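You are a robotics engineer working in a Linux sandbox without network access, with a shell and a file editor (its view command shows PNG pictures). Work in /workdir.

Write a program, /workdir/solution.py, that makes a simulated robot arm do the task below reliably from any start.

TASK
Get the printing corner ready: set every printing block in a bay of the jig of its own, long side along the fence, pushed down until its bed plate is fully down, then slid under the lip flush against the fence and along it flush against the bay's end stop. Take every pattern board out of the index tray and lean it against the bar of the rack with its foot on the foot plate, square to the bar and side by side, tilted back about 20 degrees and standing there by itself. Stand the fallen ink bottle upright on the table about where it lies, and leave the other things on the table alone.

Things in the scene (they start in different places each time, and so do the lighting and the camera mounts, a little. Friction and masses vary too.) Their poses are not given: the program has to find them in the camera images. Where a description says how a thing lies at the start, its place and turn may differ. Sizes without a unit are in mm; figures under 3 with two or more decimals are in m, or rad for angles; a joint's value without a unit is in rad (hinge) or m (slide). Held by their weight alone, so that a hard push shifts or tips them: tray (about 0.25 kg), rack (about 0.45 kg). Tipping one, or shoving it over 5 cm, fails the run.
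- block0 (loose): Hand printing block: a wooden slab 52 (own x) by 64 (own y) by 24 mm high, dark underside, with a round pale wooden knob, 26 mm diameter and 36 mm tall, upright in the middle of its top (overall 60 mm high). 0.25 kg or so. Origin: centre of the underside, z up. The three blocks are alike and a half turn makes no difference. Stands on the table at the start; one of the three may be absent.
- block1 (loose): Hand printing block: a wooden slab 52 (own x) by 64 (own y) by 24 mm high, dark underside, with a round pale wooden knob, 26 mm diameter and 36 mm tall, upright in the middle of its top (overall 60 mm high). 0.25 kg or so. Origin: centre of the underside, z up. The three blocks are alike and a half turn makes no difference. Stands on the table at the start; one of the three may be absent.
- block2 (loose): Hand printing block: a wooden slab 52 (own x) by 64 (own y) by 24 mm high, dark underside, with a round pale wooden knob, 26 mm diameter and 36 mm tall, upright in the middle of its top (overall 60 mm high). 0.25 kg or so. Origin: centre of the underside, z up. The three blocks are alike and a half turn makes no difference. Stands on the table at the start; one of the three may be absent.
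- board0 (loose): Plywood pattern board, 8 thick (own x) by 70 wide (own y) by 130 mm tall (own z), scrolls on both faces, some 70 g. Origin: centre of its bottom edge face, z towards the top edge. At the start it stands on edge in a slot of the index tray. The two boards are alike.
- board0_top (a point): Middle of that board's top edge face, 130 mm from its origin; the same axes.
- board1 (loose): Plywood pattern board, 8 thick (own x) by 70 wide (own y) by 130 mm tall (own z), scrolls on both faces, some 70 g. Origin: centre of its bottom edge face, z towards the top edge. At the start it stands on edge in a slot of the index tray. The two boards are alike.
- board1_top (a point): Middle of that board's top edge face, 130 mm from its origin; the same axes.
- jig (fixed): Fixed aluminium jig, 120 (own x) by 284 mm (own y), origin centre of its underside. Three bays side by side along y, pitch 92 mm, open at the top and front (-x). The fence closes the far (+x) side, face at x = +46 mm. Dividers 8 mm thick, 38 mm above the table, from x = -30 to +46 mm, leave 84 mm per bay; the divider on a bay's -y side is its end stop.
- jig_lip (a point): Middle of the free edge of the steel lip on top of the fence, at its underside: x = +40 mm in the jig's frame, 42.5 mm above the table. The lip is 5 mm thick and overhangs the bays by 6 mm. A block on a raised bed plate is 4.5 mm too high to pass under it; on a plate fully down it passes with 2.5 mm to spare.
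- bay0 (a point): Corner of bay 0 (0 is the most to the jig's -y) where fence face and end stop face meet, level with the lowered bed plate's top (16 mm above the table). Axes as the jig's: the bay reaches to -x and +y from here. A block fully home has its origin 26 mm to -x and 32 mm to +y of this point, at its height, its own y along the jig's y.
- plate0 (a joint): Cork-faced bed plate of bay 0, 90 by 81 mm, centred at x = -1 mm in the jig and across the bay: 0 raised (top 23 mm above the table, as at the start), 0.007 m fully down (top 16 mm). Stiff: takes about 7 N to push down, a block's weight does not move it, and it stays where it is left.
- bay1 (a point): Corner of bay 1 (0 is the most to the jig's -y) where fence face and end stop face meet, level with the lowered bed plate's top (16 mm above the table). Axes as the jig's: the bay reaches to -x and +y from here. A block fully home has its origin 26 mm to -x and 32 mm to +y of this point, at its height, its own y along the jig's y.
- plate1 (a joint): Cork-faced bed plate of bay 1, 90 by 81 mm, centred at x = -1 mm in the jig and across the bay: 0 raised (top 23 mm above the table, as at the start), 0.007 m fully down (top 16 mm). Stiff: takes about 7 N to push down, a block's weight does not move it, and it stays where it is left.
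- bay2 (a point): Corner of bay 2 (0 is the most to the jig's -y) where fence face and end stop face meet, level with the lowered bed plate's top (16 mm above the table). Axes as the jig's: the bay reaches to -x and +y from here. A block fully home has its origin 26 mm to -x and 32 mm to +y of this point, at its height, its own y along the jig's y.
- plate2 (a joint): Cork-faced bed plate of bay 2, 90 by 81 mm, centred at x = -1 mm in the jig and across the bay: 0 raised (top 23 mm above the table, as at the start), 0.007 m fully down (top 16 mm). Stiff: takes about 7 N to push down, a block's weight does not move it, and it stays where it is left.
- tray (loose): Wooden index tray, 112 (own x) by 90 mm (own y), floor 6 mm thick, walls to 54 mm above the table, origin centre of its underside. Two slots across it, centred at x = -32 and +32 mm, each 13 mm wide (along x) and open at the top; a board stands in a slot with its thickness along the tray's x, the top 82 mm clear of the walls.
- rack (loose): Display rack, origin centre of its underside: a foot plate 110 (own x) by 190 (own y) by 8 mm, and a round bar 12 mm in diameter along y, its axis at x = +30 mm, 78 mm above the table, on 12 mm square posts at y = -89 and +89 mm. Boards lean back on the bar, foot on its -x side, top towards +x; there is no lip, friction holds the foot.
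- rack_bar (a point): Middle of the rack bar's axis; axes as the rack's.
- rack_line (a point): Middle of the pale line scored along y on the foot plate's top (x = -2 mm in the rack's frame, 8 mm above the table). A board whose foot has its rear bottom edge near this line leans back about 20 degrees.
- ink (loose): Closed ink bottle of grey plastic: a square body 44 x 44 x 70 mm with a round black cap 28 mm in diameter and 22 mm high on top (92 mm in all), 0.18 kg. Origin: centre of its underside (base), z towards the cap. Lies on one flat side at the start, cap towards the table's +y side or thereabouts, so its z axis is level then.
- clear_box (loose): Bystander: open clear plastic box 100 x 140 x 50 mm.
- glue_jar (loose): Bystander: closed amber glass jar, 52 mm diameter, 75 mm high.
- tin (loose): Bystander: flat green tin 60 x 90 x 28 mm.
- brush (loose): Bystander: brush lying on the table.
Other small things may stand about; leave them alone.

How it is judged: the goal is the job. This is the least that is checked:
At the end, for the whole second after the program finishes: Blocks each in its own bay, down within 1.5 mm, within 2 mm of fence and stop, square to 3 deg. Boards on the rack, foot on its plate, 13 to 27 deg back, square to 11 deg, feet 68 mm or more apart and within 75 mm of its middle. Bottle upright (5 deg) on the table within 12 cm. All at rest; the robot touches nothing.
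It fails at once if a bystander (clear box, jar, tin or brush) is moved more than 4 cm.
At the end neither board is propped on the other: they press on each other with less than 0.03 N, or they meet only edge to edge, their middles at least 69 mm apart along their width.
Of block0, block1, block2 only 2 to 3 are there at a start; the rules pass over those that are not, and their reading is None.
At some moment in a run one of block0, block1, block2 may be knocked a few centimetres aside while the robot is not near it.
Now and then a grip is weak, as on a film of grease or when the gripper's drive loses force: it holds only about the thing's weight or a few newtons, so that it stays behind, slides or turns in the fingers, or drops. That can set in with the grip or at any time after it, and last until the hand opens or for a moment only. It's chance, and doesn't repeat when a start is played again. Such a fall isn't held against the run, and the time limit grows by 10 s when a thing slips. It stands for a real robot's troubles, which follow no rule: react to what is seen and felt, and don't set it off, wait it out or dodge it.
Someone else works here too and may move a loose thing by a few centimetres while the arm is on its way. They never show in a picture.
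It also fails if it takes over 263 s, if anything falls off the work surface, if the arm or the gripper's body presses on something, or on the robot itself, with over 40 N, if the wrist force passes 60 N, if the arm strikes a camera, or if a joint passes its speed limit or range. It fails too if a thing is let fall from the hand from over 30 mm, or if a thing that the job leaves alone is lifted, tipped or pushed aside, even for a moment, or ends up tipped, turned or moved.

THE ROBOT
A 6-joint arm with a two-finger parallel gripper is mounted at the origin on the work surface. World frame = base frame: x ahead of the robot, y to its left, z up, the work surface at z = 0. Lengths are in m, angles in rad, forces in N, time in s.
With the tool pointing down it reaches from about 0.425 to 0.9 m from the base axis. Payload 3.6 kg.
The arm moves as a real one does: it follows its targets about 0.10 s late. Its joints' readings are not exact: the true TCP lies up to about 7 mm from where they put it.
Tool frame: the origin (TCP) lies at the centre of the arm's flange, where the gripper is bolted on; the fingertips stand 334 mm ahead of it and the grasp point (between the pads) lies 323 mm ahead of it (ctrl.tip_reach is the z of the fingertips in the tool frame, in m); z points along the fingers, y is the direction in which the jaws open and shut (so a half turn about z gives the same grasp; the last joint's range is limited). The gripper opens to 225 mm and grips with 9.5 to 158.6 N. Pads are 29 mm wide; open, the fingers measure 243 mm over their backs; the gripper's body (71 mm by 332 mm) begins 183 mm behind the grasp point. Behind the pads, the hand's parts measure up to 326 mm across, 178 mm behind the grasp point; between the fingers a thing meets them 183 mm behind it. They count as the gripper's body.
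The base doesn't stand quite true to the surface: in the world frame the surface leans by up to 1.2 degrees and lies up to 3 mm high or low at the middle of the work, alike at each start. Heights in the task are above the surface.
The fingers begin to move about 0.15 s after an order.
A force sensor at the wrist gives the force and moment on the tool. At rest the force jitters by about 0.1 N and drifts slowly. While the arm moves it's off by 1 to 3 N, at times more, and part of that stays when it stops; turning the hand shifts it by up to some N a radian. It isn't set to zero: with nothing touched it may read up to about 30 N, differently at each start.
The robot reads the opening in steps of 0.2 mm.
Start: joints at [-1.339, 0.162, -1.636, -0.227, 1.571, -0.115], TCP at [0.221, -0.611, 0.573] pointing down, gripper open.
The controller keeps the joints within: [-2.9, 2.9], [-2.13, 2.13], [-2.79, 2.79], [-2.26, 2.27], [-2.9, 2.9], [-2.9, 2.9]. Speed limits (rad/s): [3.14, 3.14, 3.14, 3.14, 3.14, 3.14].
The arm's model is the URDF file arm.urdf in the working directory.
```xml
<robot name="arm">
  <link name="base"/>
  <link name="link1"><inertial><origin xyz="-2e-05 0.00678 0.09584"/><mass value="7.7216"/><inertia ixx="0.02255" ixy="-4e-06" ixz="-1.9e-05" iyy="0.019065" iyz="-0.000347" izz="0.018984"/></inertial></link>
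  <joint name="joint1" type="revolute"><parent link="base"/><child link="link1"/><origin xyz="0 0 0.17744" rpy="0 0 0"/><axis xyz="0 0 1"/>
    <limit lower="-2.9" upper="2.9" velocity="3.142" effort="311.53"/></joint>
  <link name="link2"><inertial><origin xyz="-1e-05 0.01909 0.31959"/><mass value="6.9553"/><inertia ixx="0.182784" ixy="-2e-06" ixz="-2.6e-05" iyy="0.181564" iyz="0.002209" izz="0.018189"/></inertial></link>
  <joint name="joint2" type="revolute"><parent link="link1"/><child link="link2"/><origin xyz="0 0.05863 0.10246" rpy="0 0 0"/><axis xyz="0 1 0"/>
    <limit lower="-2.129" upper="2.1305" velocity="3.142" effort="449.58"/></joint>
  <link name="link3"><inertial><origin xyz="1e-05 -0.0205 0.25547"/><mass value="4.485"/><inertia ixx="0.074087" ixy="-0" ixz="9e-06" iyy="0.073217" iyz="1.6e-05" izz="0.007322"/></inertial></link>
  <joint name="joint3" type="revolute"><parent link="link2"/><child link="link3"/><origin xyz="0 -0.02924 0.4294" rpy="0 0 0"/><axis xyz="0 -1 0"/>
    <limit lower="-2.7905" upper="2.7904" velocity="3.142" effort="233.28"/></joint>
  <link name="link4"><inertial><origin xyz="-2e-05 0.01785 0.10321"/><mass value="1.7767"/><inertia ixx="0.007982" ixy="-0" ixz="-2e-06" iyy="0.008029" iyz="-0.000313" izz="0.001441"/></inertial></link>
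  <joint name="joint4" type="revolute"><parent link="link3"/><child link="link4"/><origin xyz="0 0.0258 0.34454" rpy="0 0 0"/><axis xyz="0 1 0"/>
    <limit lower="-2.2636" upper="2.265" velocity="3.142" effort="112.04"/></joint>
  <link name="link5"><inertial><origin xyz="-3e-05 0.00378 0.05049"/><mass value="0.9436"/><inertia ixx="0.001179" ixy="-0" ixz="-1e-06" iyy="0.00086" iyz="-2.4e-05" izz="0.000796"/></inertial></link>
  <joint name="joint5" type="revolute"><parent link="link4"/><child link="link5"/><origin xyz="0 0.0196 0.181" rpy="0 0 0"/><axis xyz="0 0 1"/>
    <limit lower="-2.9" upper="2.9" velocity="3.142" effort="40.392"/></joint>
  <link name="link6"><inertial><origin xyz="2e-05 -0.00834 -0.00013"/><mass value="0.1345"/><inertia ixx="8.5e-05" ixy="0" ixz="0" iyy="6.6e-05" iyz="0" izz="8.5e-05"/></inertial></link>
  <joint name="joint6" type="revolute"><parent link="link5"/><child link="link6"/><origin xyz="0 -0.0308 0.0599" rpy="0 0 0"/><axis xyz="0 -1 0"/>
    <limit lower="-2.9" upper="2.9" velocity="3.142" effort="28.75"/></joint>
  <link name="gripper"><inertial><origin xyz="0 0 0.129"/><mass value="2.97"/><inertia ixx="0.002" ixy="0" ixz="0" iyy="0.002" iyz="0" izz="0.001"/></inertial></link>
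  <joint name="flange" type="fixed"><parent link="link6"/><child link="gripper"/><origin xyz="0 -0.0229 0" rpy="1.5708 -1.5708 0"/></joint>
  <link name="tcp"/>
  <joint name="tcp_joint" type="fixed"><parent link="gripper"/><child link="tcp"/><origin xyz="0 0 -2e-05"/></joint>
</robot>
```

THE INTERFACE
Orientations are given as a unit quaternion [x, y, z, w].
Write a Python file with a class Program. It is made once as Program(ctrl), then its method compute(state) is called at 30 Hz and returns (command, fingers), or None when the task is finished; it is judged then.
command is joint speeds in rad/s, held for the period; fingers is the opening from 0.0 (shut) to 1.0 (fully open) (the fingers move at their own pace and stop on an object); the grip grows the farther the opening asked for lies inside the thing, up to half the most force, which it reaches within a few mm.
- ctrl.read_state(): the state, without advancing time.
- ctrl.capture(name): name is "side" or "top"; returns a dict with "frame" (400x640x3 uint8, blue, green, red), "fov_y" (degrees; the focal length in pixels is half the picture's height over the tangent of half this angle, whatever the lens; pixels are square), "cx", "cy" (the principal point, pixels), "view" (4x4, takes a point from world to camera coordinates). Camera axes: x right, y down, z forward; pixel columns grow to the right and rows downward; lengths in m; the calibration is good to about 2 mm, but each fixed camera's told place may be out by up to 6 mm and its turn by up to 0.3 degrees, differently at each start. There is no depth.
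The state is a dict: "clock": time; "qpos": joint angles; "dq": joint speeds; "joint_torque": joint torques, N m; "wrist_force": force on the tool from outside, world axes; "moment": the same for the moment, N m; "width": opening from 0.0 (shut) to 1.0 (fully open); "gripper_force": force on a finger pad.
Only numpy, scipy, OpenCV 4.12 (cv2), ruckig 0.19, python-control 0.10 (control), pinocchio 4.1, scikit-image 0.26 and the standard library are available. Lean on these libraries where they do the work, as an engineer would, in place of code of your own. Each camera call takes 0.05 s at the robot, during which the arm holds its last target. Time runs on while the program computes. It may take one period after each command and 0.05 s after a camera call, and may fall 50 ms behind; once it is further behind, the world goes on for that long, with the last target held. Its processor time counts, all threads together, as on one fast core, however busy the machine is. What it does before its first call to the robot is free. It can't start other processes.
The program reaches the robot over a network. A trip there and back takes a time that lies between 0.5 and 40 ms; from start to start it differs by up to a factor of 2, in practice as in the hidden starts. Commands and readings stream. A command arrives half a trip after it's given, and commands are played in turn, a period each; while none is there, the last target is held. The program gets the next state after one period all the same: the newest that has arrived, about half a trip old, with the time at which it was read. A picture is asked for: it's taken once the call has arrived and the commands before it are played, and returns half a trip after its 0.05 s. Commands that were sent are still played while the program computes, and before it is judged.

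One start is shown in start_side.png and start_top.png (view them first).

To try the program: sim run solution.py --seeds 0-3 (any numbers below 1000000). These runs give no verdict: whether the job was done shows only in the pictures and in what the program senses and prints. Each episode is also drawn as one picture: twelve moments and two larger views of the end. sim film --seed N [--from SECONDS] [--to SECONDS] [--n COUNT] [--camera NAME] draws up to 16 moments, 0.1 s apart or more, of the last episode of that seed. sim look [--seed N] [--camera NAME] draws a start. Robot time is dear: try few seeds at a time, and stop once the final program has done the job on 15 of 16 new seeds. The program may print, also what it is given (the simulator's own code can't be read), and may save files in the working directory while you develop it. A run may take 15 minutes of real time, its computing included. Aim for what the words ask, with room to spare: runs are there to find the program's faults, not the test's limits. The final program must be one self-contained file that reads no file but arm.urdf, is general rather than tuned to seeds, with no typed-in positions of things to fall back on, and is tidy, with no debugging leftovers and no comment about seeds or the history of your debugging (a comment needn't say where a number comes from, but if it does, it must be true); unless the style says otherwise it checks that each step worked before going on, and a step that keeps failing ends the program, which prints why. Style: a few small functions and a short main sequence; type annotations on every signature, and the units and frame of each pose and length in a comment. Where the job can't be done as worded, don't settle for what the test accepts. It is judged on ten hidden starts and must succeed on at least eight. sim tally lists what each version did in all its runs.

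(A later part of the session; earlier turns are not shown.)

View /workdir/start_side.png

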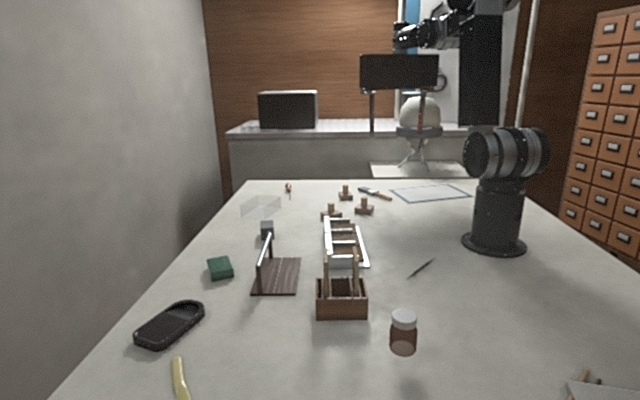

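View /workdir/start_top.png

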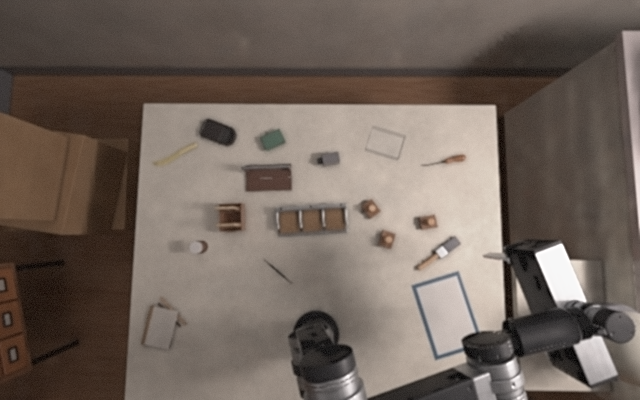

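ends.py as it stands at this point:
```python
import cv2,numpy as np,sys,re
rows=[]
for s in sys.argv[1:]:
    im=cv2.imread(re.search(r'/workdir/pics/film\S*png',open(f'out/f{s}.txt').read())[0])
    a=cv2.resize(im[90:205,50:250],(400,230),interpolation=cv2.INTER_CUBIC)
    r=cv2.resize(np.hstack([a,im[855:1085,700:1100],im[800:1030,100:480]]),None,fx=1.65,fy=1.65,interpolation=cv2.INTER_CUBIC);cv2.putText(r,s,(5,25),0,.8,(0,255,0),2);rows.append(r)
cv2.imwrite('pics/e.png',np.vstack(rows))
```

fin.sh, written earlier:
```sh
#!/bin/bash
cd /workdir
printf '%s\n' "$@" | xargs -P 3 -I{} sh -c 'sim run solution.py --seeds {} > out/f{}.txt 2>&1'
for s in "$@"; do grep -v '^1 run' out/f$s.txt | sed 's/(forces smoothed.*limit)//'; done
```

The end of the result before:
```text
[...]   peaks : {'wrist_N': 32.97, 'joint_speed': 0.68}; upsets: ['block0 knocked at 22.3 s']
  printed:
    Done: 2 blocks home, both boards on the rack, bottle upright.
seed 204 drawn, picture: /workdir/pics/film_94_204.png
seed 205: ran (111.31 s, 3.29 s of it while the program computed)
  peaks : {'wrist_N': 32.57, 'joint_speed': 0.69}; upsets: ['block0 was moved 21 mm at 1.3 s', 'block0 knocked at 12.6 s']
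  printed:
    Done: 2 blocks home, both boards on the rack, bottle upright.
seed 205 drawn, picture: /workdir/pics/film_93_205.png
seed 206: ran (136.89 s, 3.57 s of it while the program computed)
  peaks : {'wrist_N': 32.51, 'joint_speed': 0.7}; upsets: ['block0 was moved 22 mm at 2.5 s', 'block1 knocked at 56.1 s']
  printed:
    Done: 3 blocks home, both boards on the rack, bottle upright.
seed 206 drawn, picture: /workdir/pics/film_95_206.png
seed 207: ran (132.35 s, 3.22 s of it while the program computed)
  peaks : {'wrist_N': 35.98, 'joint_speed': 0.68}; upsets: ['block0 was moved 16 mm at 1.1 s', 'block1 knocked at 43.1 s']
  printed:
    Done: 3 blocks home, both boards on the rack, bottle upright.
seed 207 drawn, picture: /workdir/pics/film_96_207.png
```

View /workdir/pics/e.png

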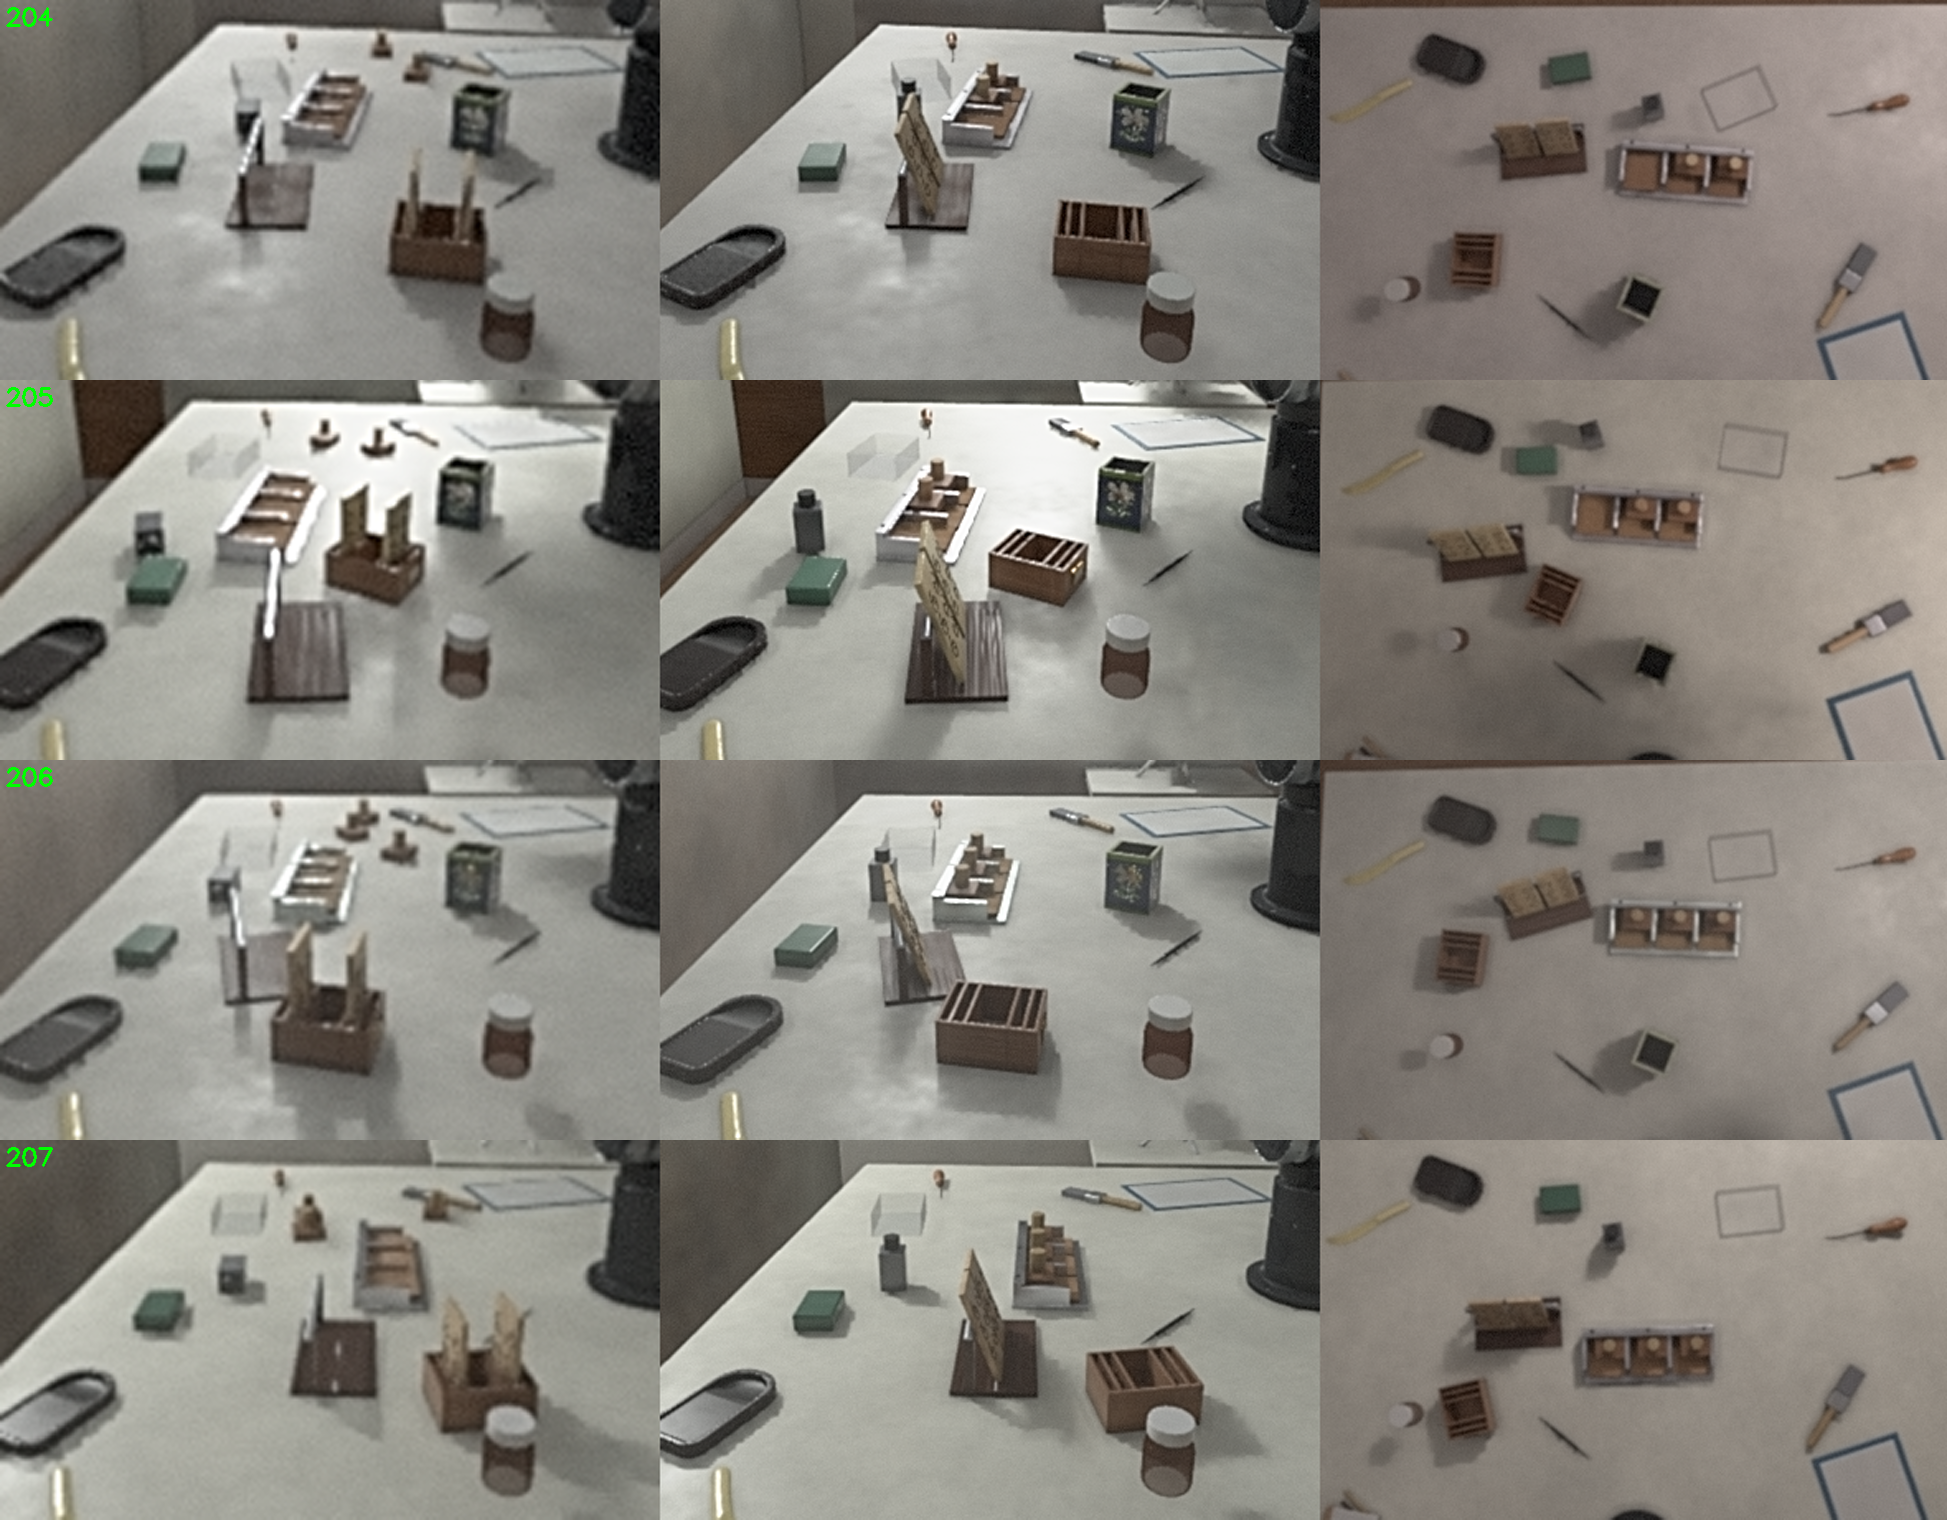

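```bash
cd /workdir && ./fin.sh 208 209 210 211; python ends.py 208 209 210 211
```

View /workdir/pics/e.png

```text
seed 208: ran (110.24 s, 2.95 s of it while the program computed)
  peaks : {'wrist_N': 29.64, 'joint_speed': 0.69}; upsets: ['block1 knocked at 29.3 s']
  printed:
    Done: 2 blocks home, both boards on the rack, bottle upright.
seed 208 drawn, picture: /workdir/pics/film_98_208.png
seed 209: ran (136.66 s, 4.14 s of it while the program computed)
  peaks : {'wrist_N': 32.8, 'joint_speed': 0.69}
  printed:
    Setback with the block: the block slipped out of the hand.
    Setback with the block: the block slid in the fingers while the plate was pressed.
    Done: 2 blocks home, both boards on the rack, bottle upright.
seed 209 drawn, picture: /workdir/pics/film_97_209.png
seed 210: ran (121.73 s, 3.7 s of it while the program computed)
  peaks : {'wrist_N': 33.16, 'joint_speed': 0.69}; upsets: ['block0 was moved 23 mm at 1.4 s', 'block0 knocked at 39.6 s']
  printed:
    Setback with the block: the block slipped out of the hand.
    Done: 2 blocks home, both boards on the rack, bottle upright.
seed 210 drawn, picture: /workdir/pics/film_99_210.png
seed 211: ran (134.66 s, 3.52 s of it while the program computed)
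  peaks : {'wrist_N': 33.68, 'joint_speed': 0.67}; upsets: ['block2 knocked at 26.3 s', 'block0 was moved 22 mm at 68.7 s']
  printed:
    Done: 3 blocks home, both boards on the rack, bottle upright.
seed 211 drawn, picture: /workdir/pics/film_100_211.png
```

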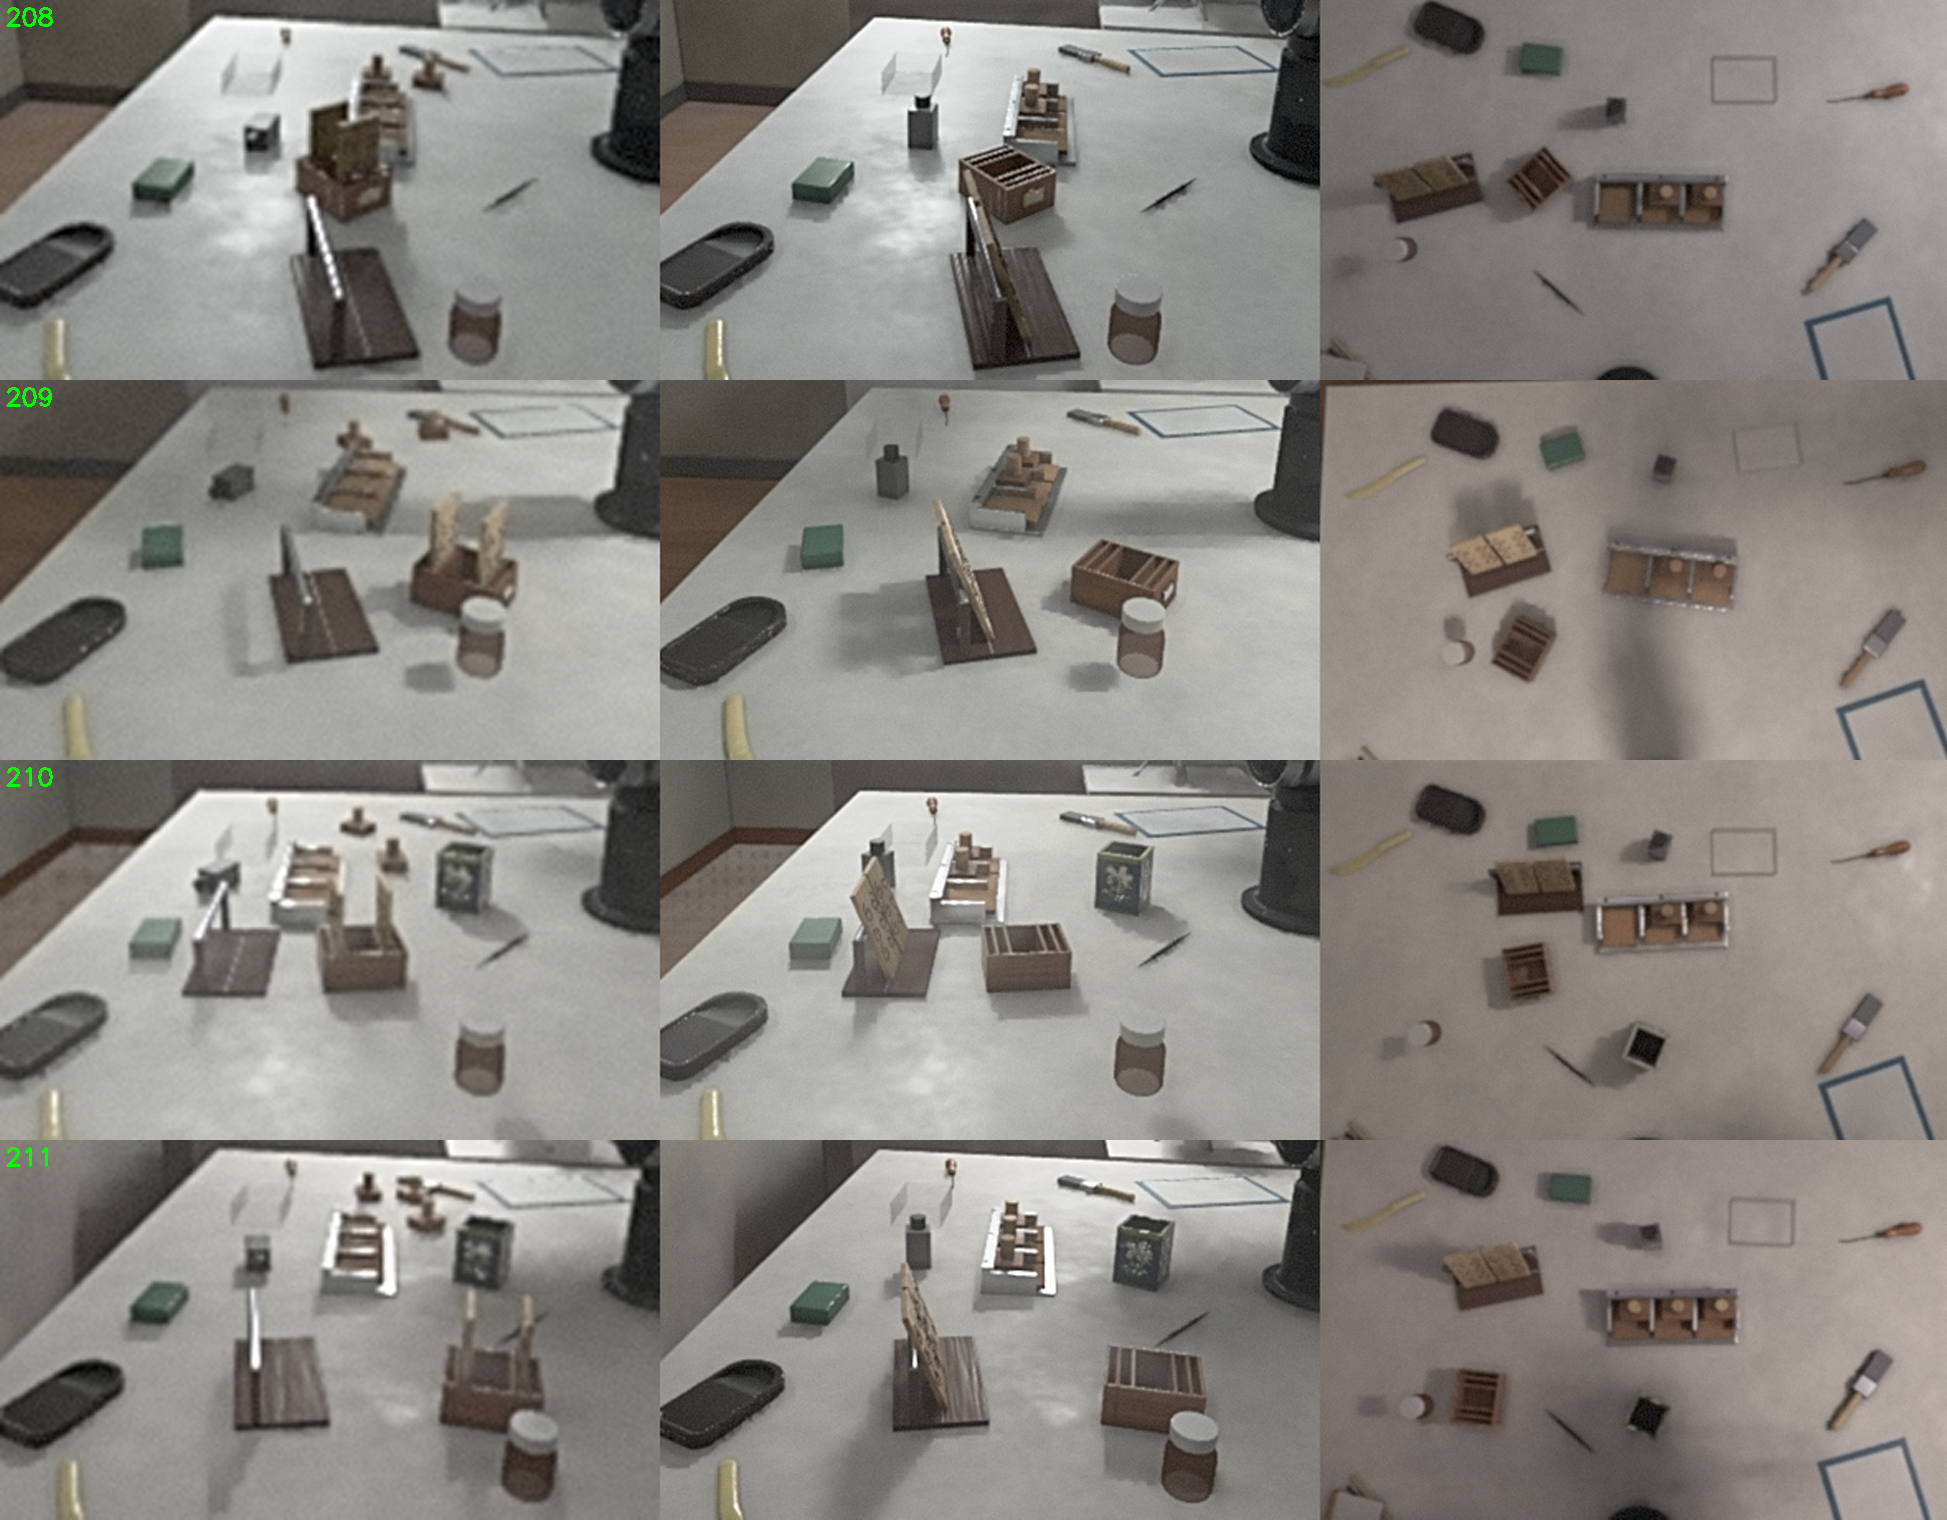

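```bash
cd /workdir && ./fin.sh 212 213 214 215; python ends.py 212 213 214 215
```

View /workdir/pics/e.png

```text
seed 212: ran (113.16 s, 2.9 s of it while the program computed)
  peaks : {'wrist_N': 32.95, 'joint_speed': 0.69}
  printed:
    Done: 2 blocks home, both boards on the rack, bottle upright.
seed 212 drawn, picture: /workdir/pics/film_101_212.png
seed 213: ran (141.24 s, 4.21 s of it while the program computed)
  peaks : {'wrist_N': 32.98, 'joint_speed': 0.67}
  printed:
    Setback with the block: the block slipped out of the hand.
    Done: 3 blocks home, both boards on the rack, bottle upright.
seed 213 drawn, picture: /workdir/pics/film_102_213.png
seed 214: ran (132.93 s, 3.08 s of it while the program computed)
  peaks : {'wrist_N': 33.03, 'joint_speed': 0.67}; upsets: ['block0 was moved 24 mm at 1.2 s', 'block2 knocked at 20.5 s']
  printed:
    Done: 3 blocks home, both boards on the rack, bottle upright.
seed 214 drawn, picture: /workdir/pics/film_103_214.png
seed 215: ran (175.33 s, 5.1 s of it while the program computed)
  peaks : {'wrist_N': 34.74, 'joint_speed': 0.67}; upsets: ['block0 was moved 25 mm at 1.2 s', 'block0 knocked at 51.8 s']
  printed:
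    Setback with the board: the board slipped out of the hand.
    Setback with the block: the block slipped out of the hand.
    Setback with the block: the block stopped [-3.1  0. ] mm from the corner of bay 0.
    Done: 3 blocks home, both boards on the rack, bottle upright.
seed 215 drawn, picture: /workdir/pics/film_104_215.png
```

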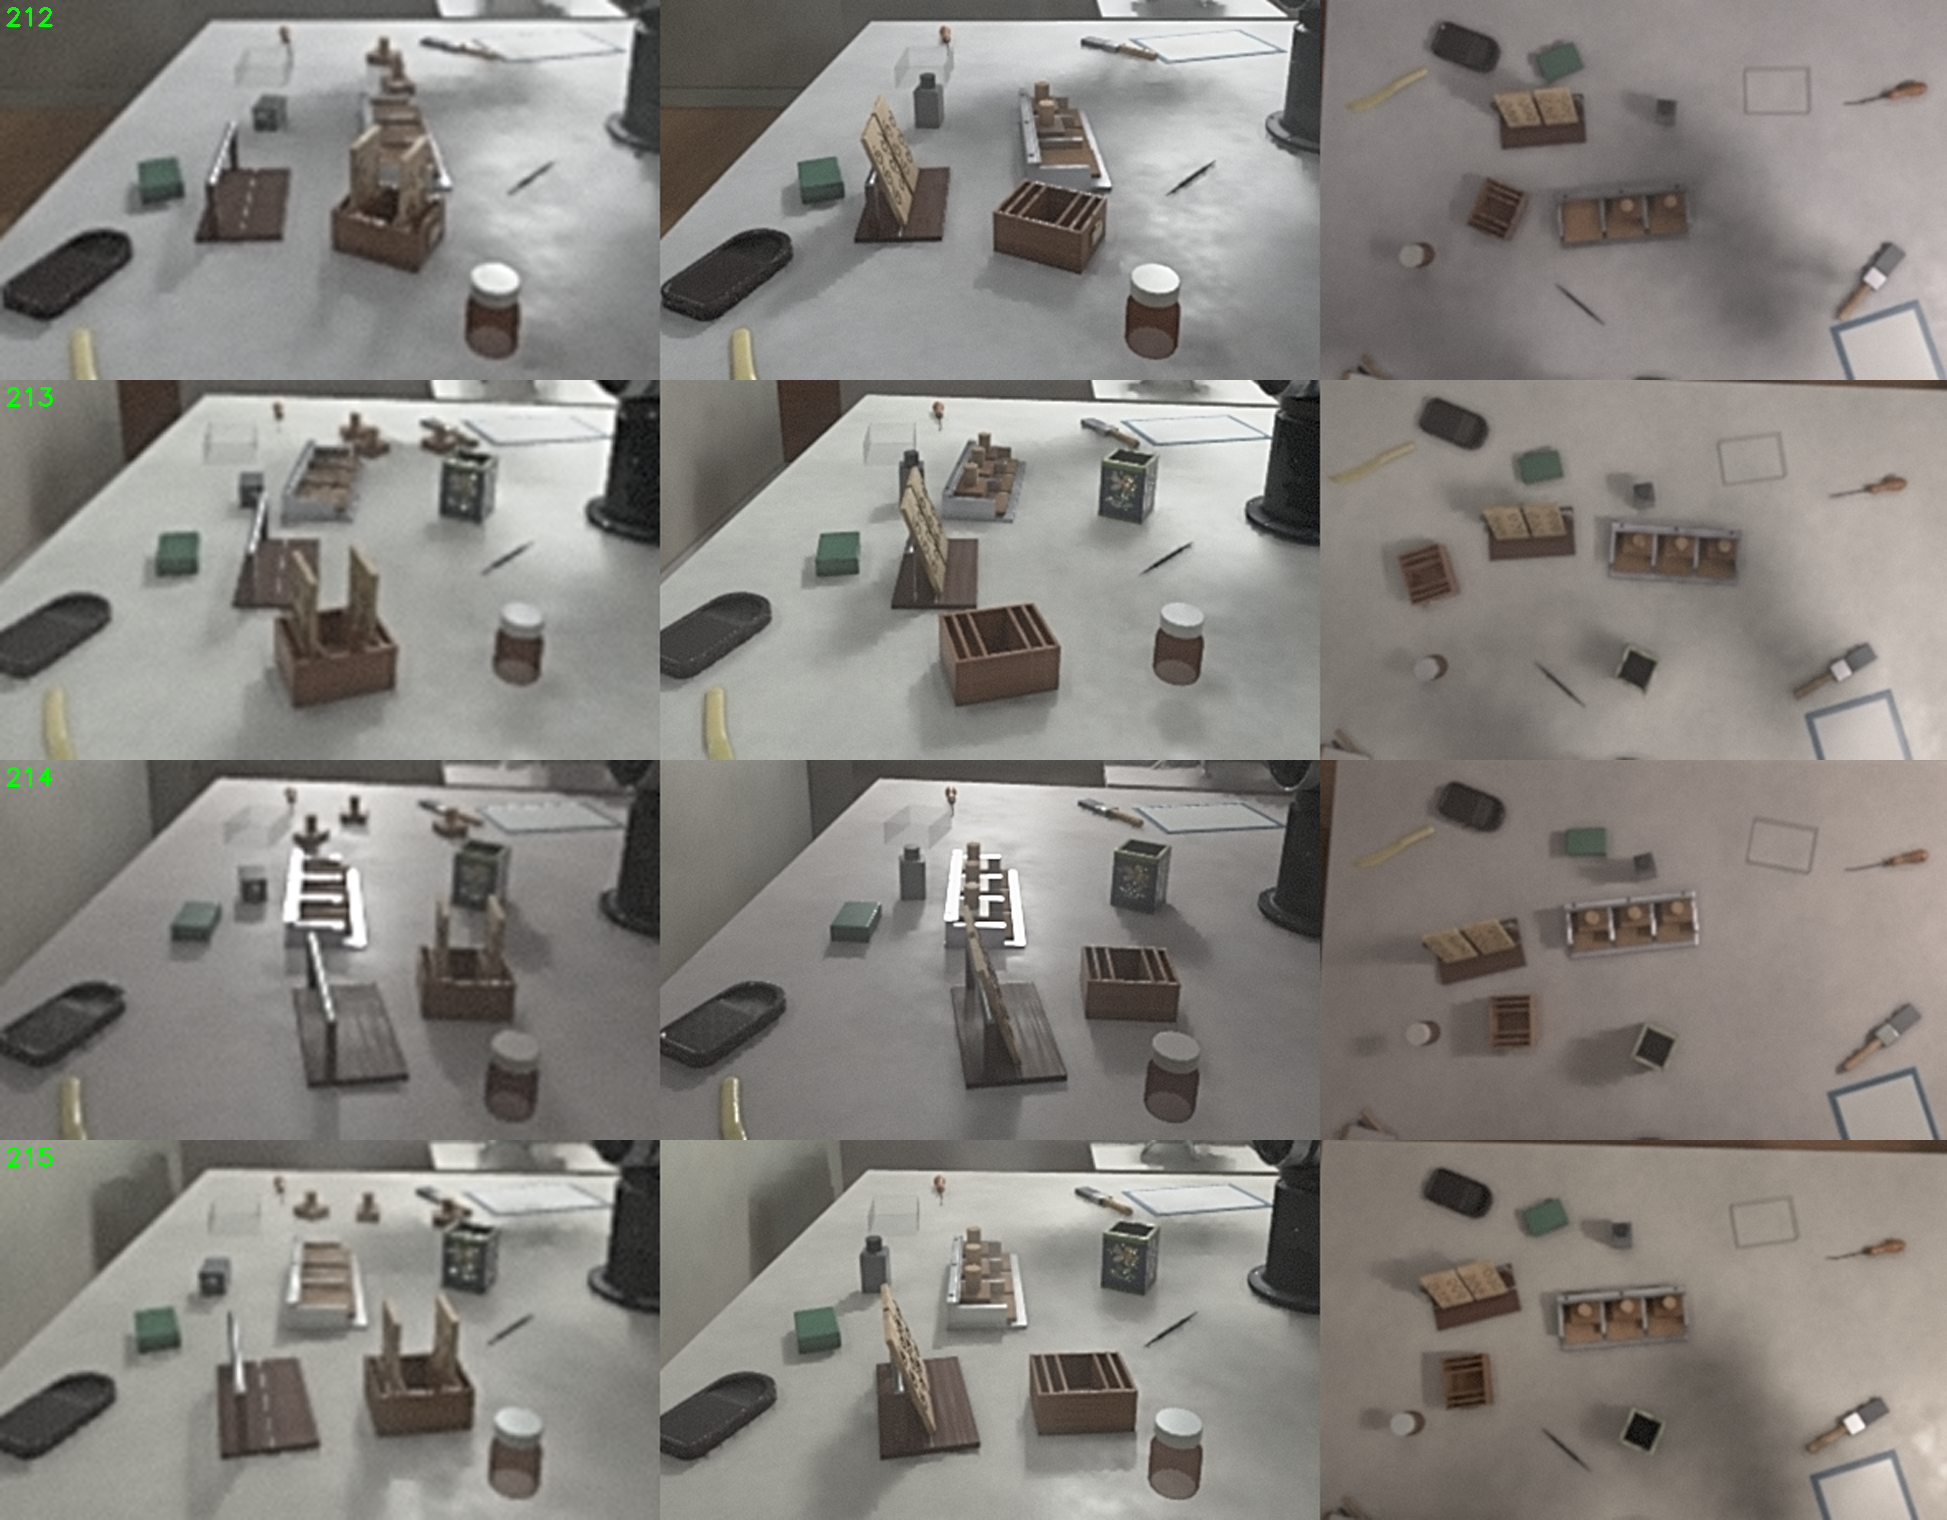

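```bash
cd /workdir && ./fin.sh 216 217 218 219; python ends.py 216 217 218 219; md5sum solution.py; sim tally | tail -8
```

View /workdir/pics/e.png

```text
seed 216: ran (134.69 s, 3.24 s of it while the program computed)
  peaks : {'wrist_N': 33.29, 'joint_speed': 0.67}; upsets: ['block0 was moved 17 mm at 1.2 s', 'block2 knocked at 17.1 s']
  printed:
    Done: 3 blocks home, both boards on the rack, bottle upright.
seed 216 drawn, picture: /workdir/pics/film_105_216.png
seed 217: ran (139.72 s, 4.13 s of it while the program computed)
  peaks : {'wrist_N': 33.99, 'joint_speed': 0.69}; upsets: ['block0 knocked at 18.6 s']
  printed:
    Setback with the block: the block slipped out of the hand.
    Done: 3 blocks home, both boards on the rack, bottle upright.
seed 217 drawn, picture: /workdir/pics/film_106_217.png
seed 218: ran (133.22 s, 3.07 s of it while the program computed)
  peaks : {'wrist_N': 33.74, 'joint_speed': 0.69}; upsets: ['block0 was moved 30 mm at 1.0 s', 'block1 knocked at 13.2 s']
  printed:
    Done: 3 blocks home, both boards on the rack, bottle upright.
seed 218 drawn, picture: /workdir/pics/film_107_218.png
seed 219: ran (112.25 s, 2.94 s of it while the program computed)
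  peaks : {'wrist_N': 30.94, 'joint_speed': 0.7}; upsets: ['block0 was moved 19 mm at 1.3 s', 'block1 knocked at 14.3 s']
  printed:
    Done: 2 blocks home, both boards on the rack, bottle upright.
seed 219 drawn, picture: /workdir/pics/film_108_219.png
af49a4cf42fdbd0924c55a69e60d3a01  solution.py
version 57, out/dev_19.py: 1 runs, on seeds 19; peak wrist force 32 N, highest fall 44 mm, largest shift of a thing to be left alone 4 mm
version 58, out/dev_21.py: 1 runs, on seeds 21; peak wrist force 35 N, highest fall 0 mm, largest shift of a thing to be left alone 4 mm
version 59, out/dev_23.py: 1 runs, on seeds 23; peak wrist force 33 N, highest fall 0 mm, largest shift of a thing to be left alone 5 mm
version 60, out/dev_108.py: 1 runs, on seeds 108; peak wrist force 7 N, highest fall 0 mm, largest shift of a thing to be left alone 2 mm
version 61, out/dev_106.py: 1 runs, on seeds 106; peak wrist force 6 N, highest fall 5 mm, largest shift of a thing to be left alone 1 mm
version 62, out/dev_107.py: 1 runs, on seeds 107; peak wrist force 6 N, highest fall 0 mm, largest shift of a thing to be left alone 3 mm
version 63, solution.py: 4 runs, on seeds 200-203; peak wrist force 34 N, highest fall 0 mm, largest shift of a thing to be left alone 11 mm
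version 64, solution.py as it stands: 16 runs, on seeds 204-219; peak wrist force 36 N, highest fall 0 mm, largest shift of a thing to be left alone 6 mm
```

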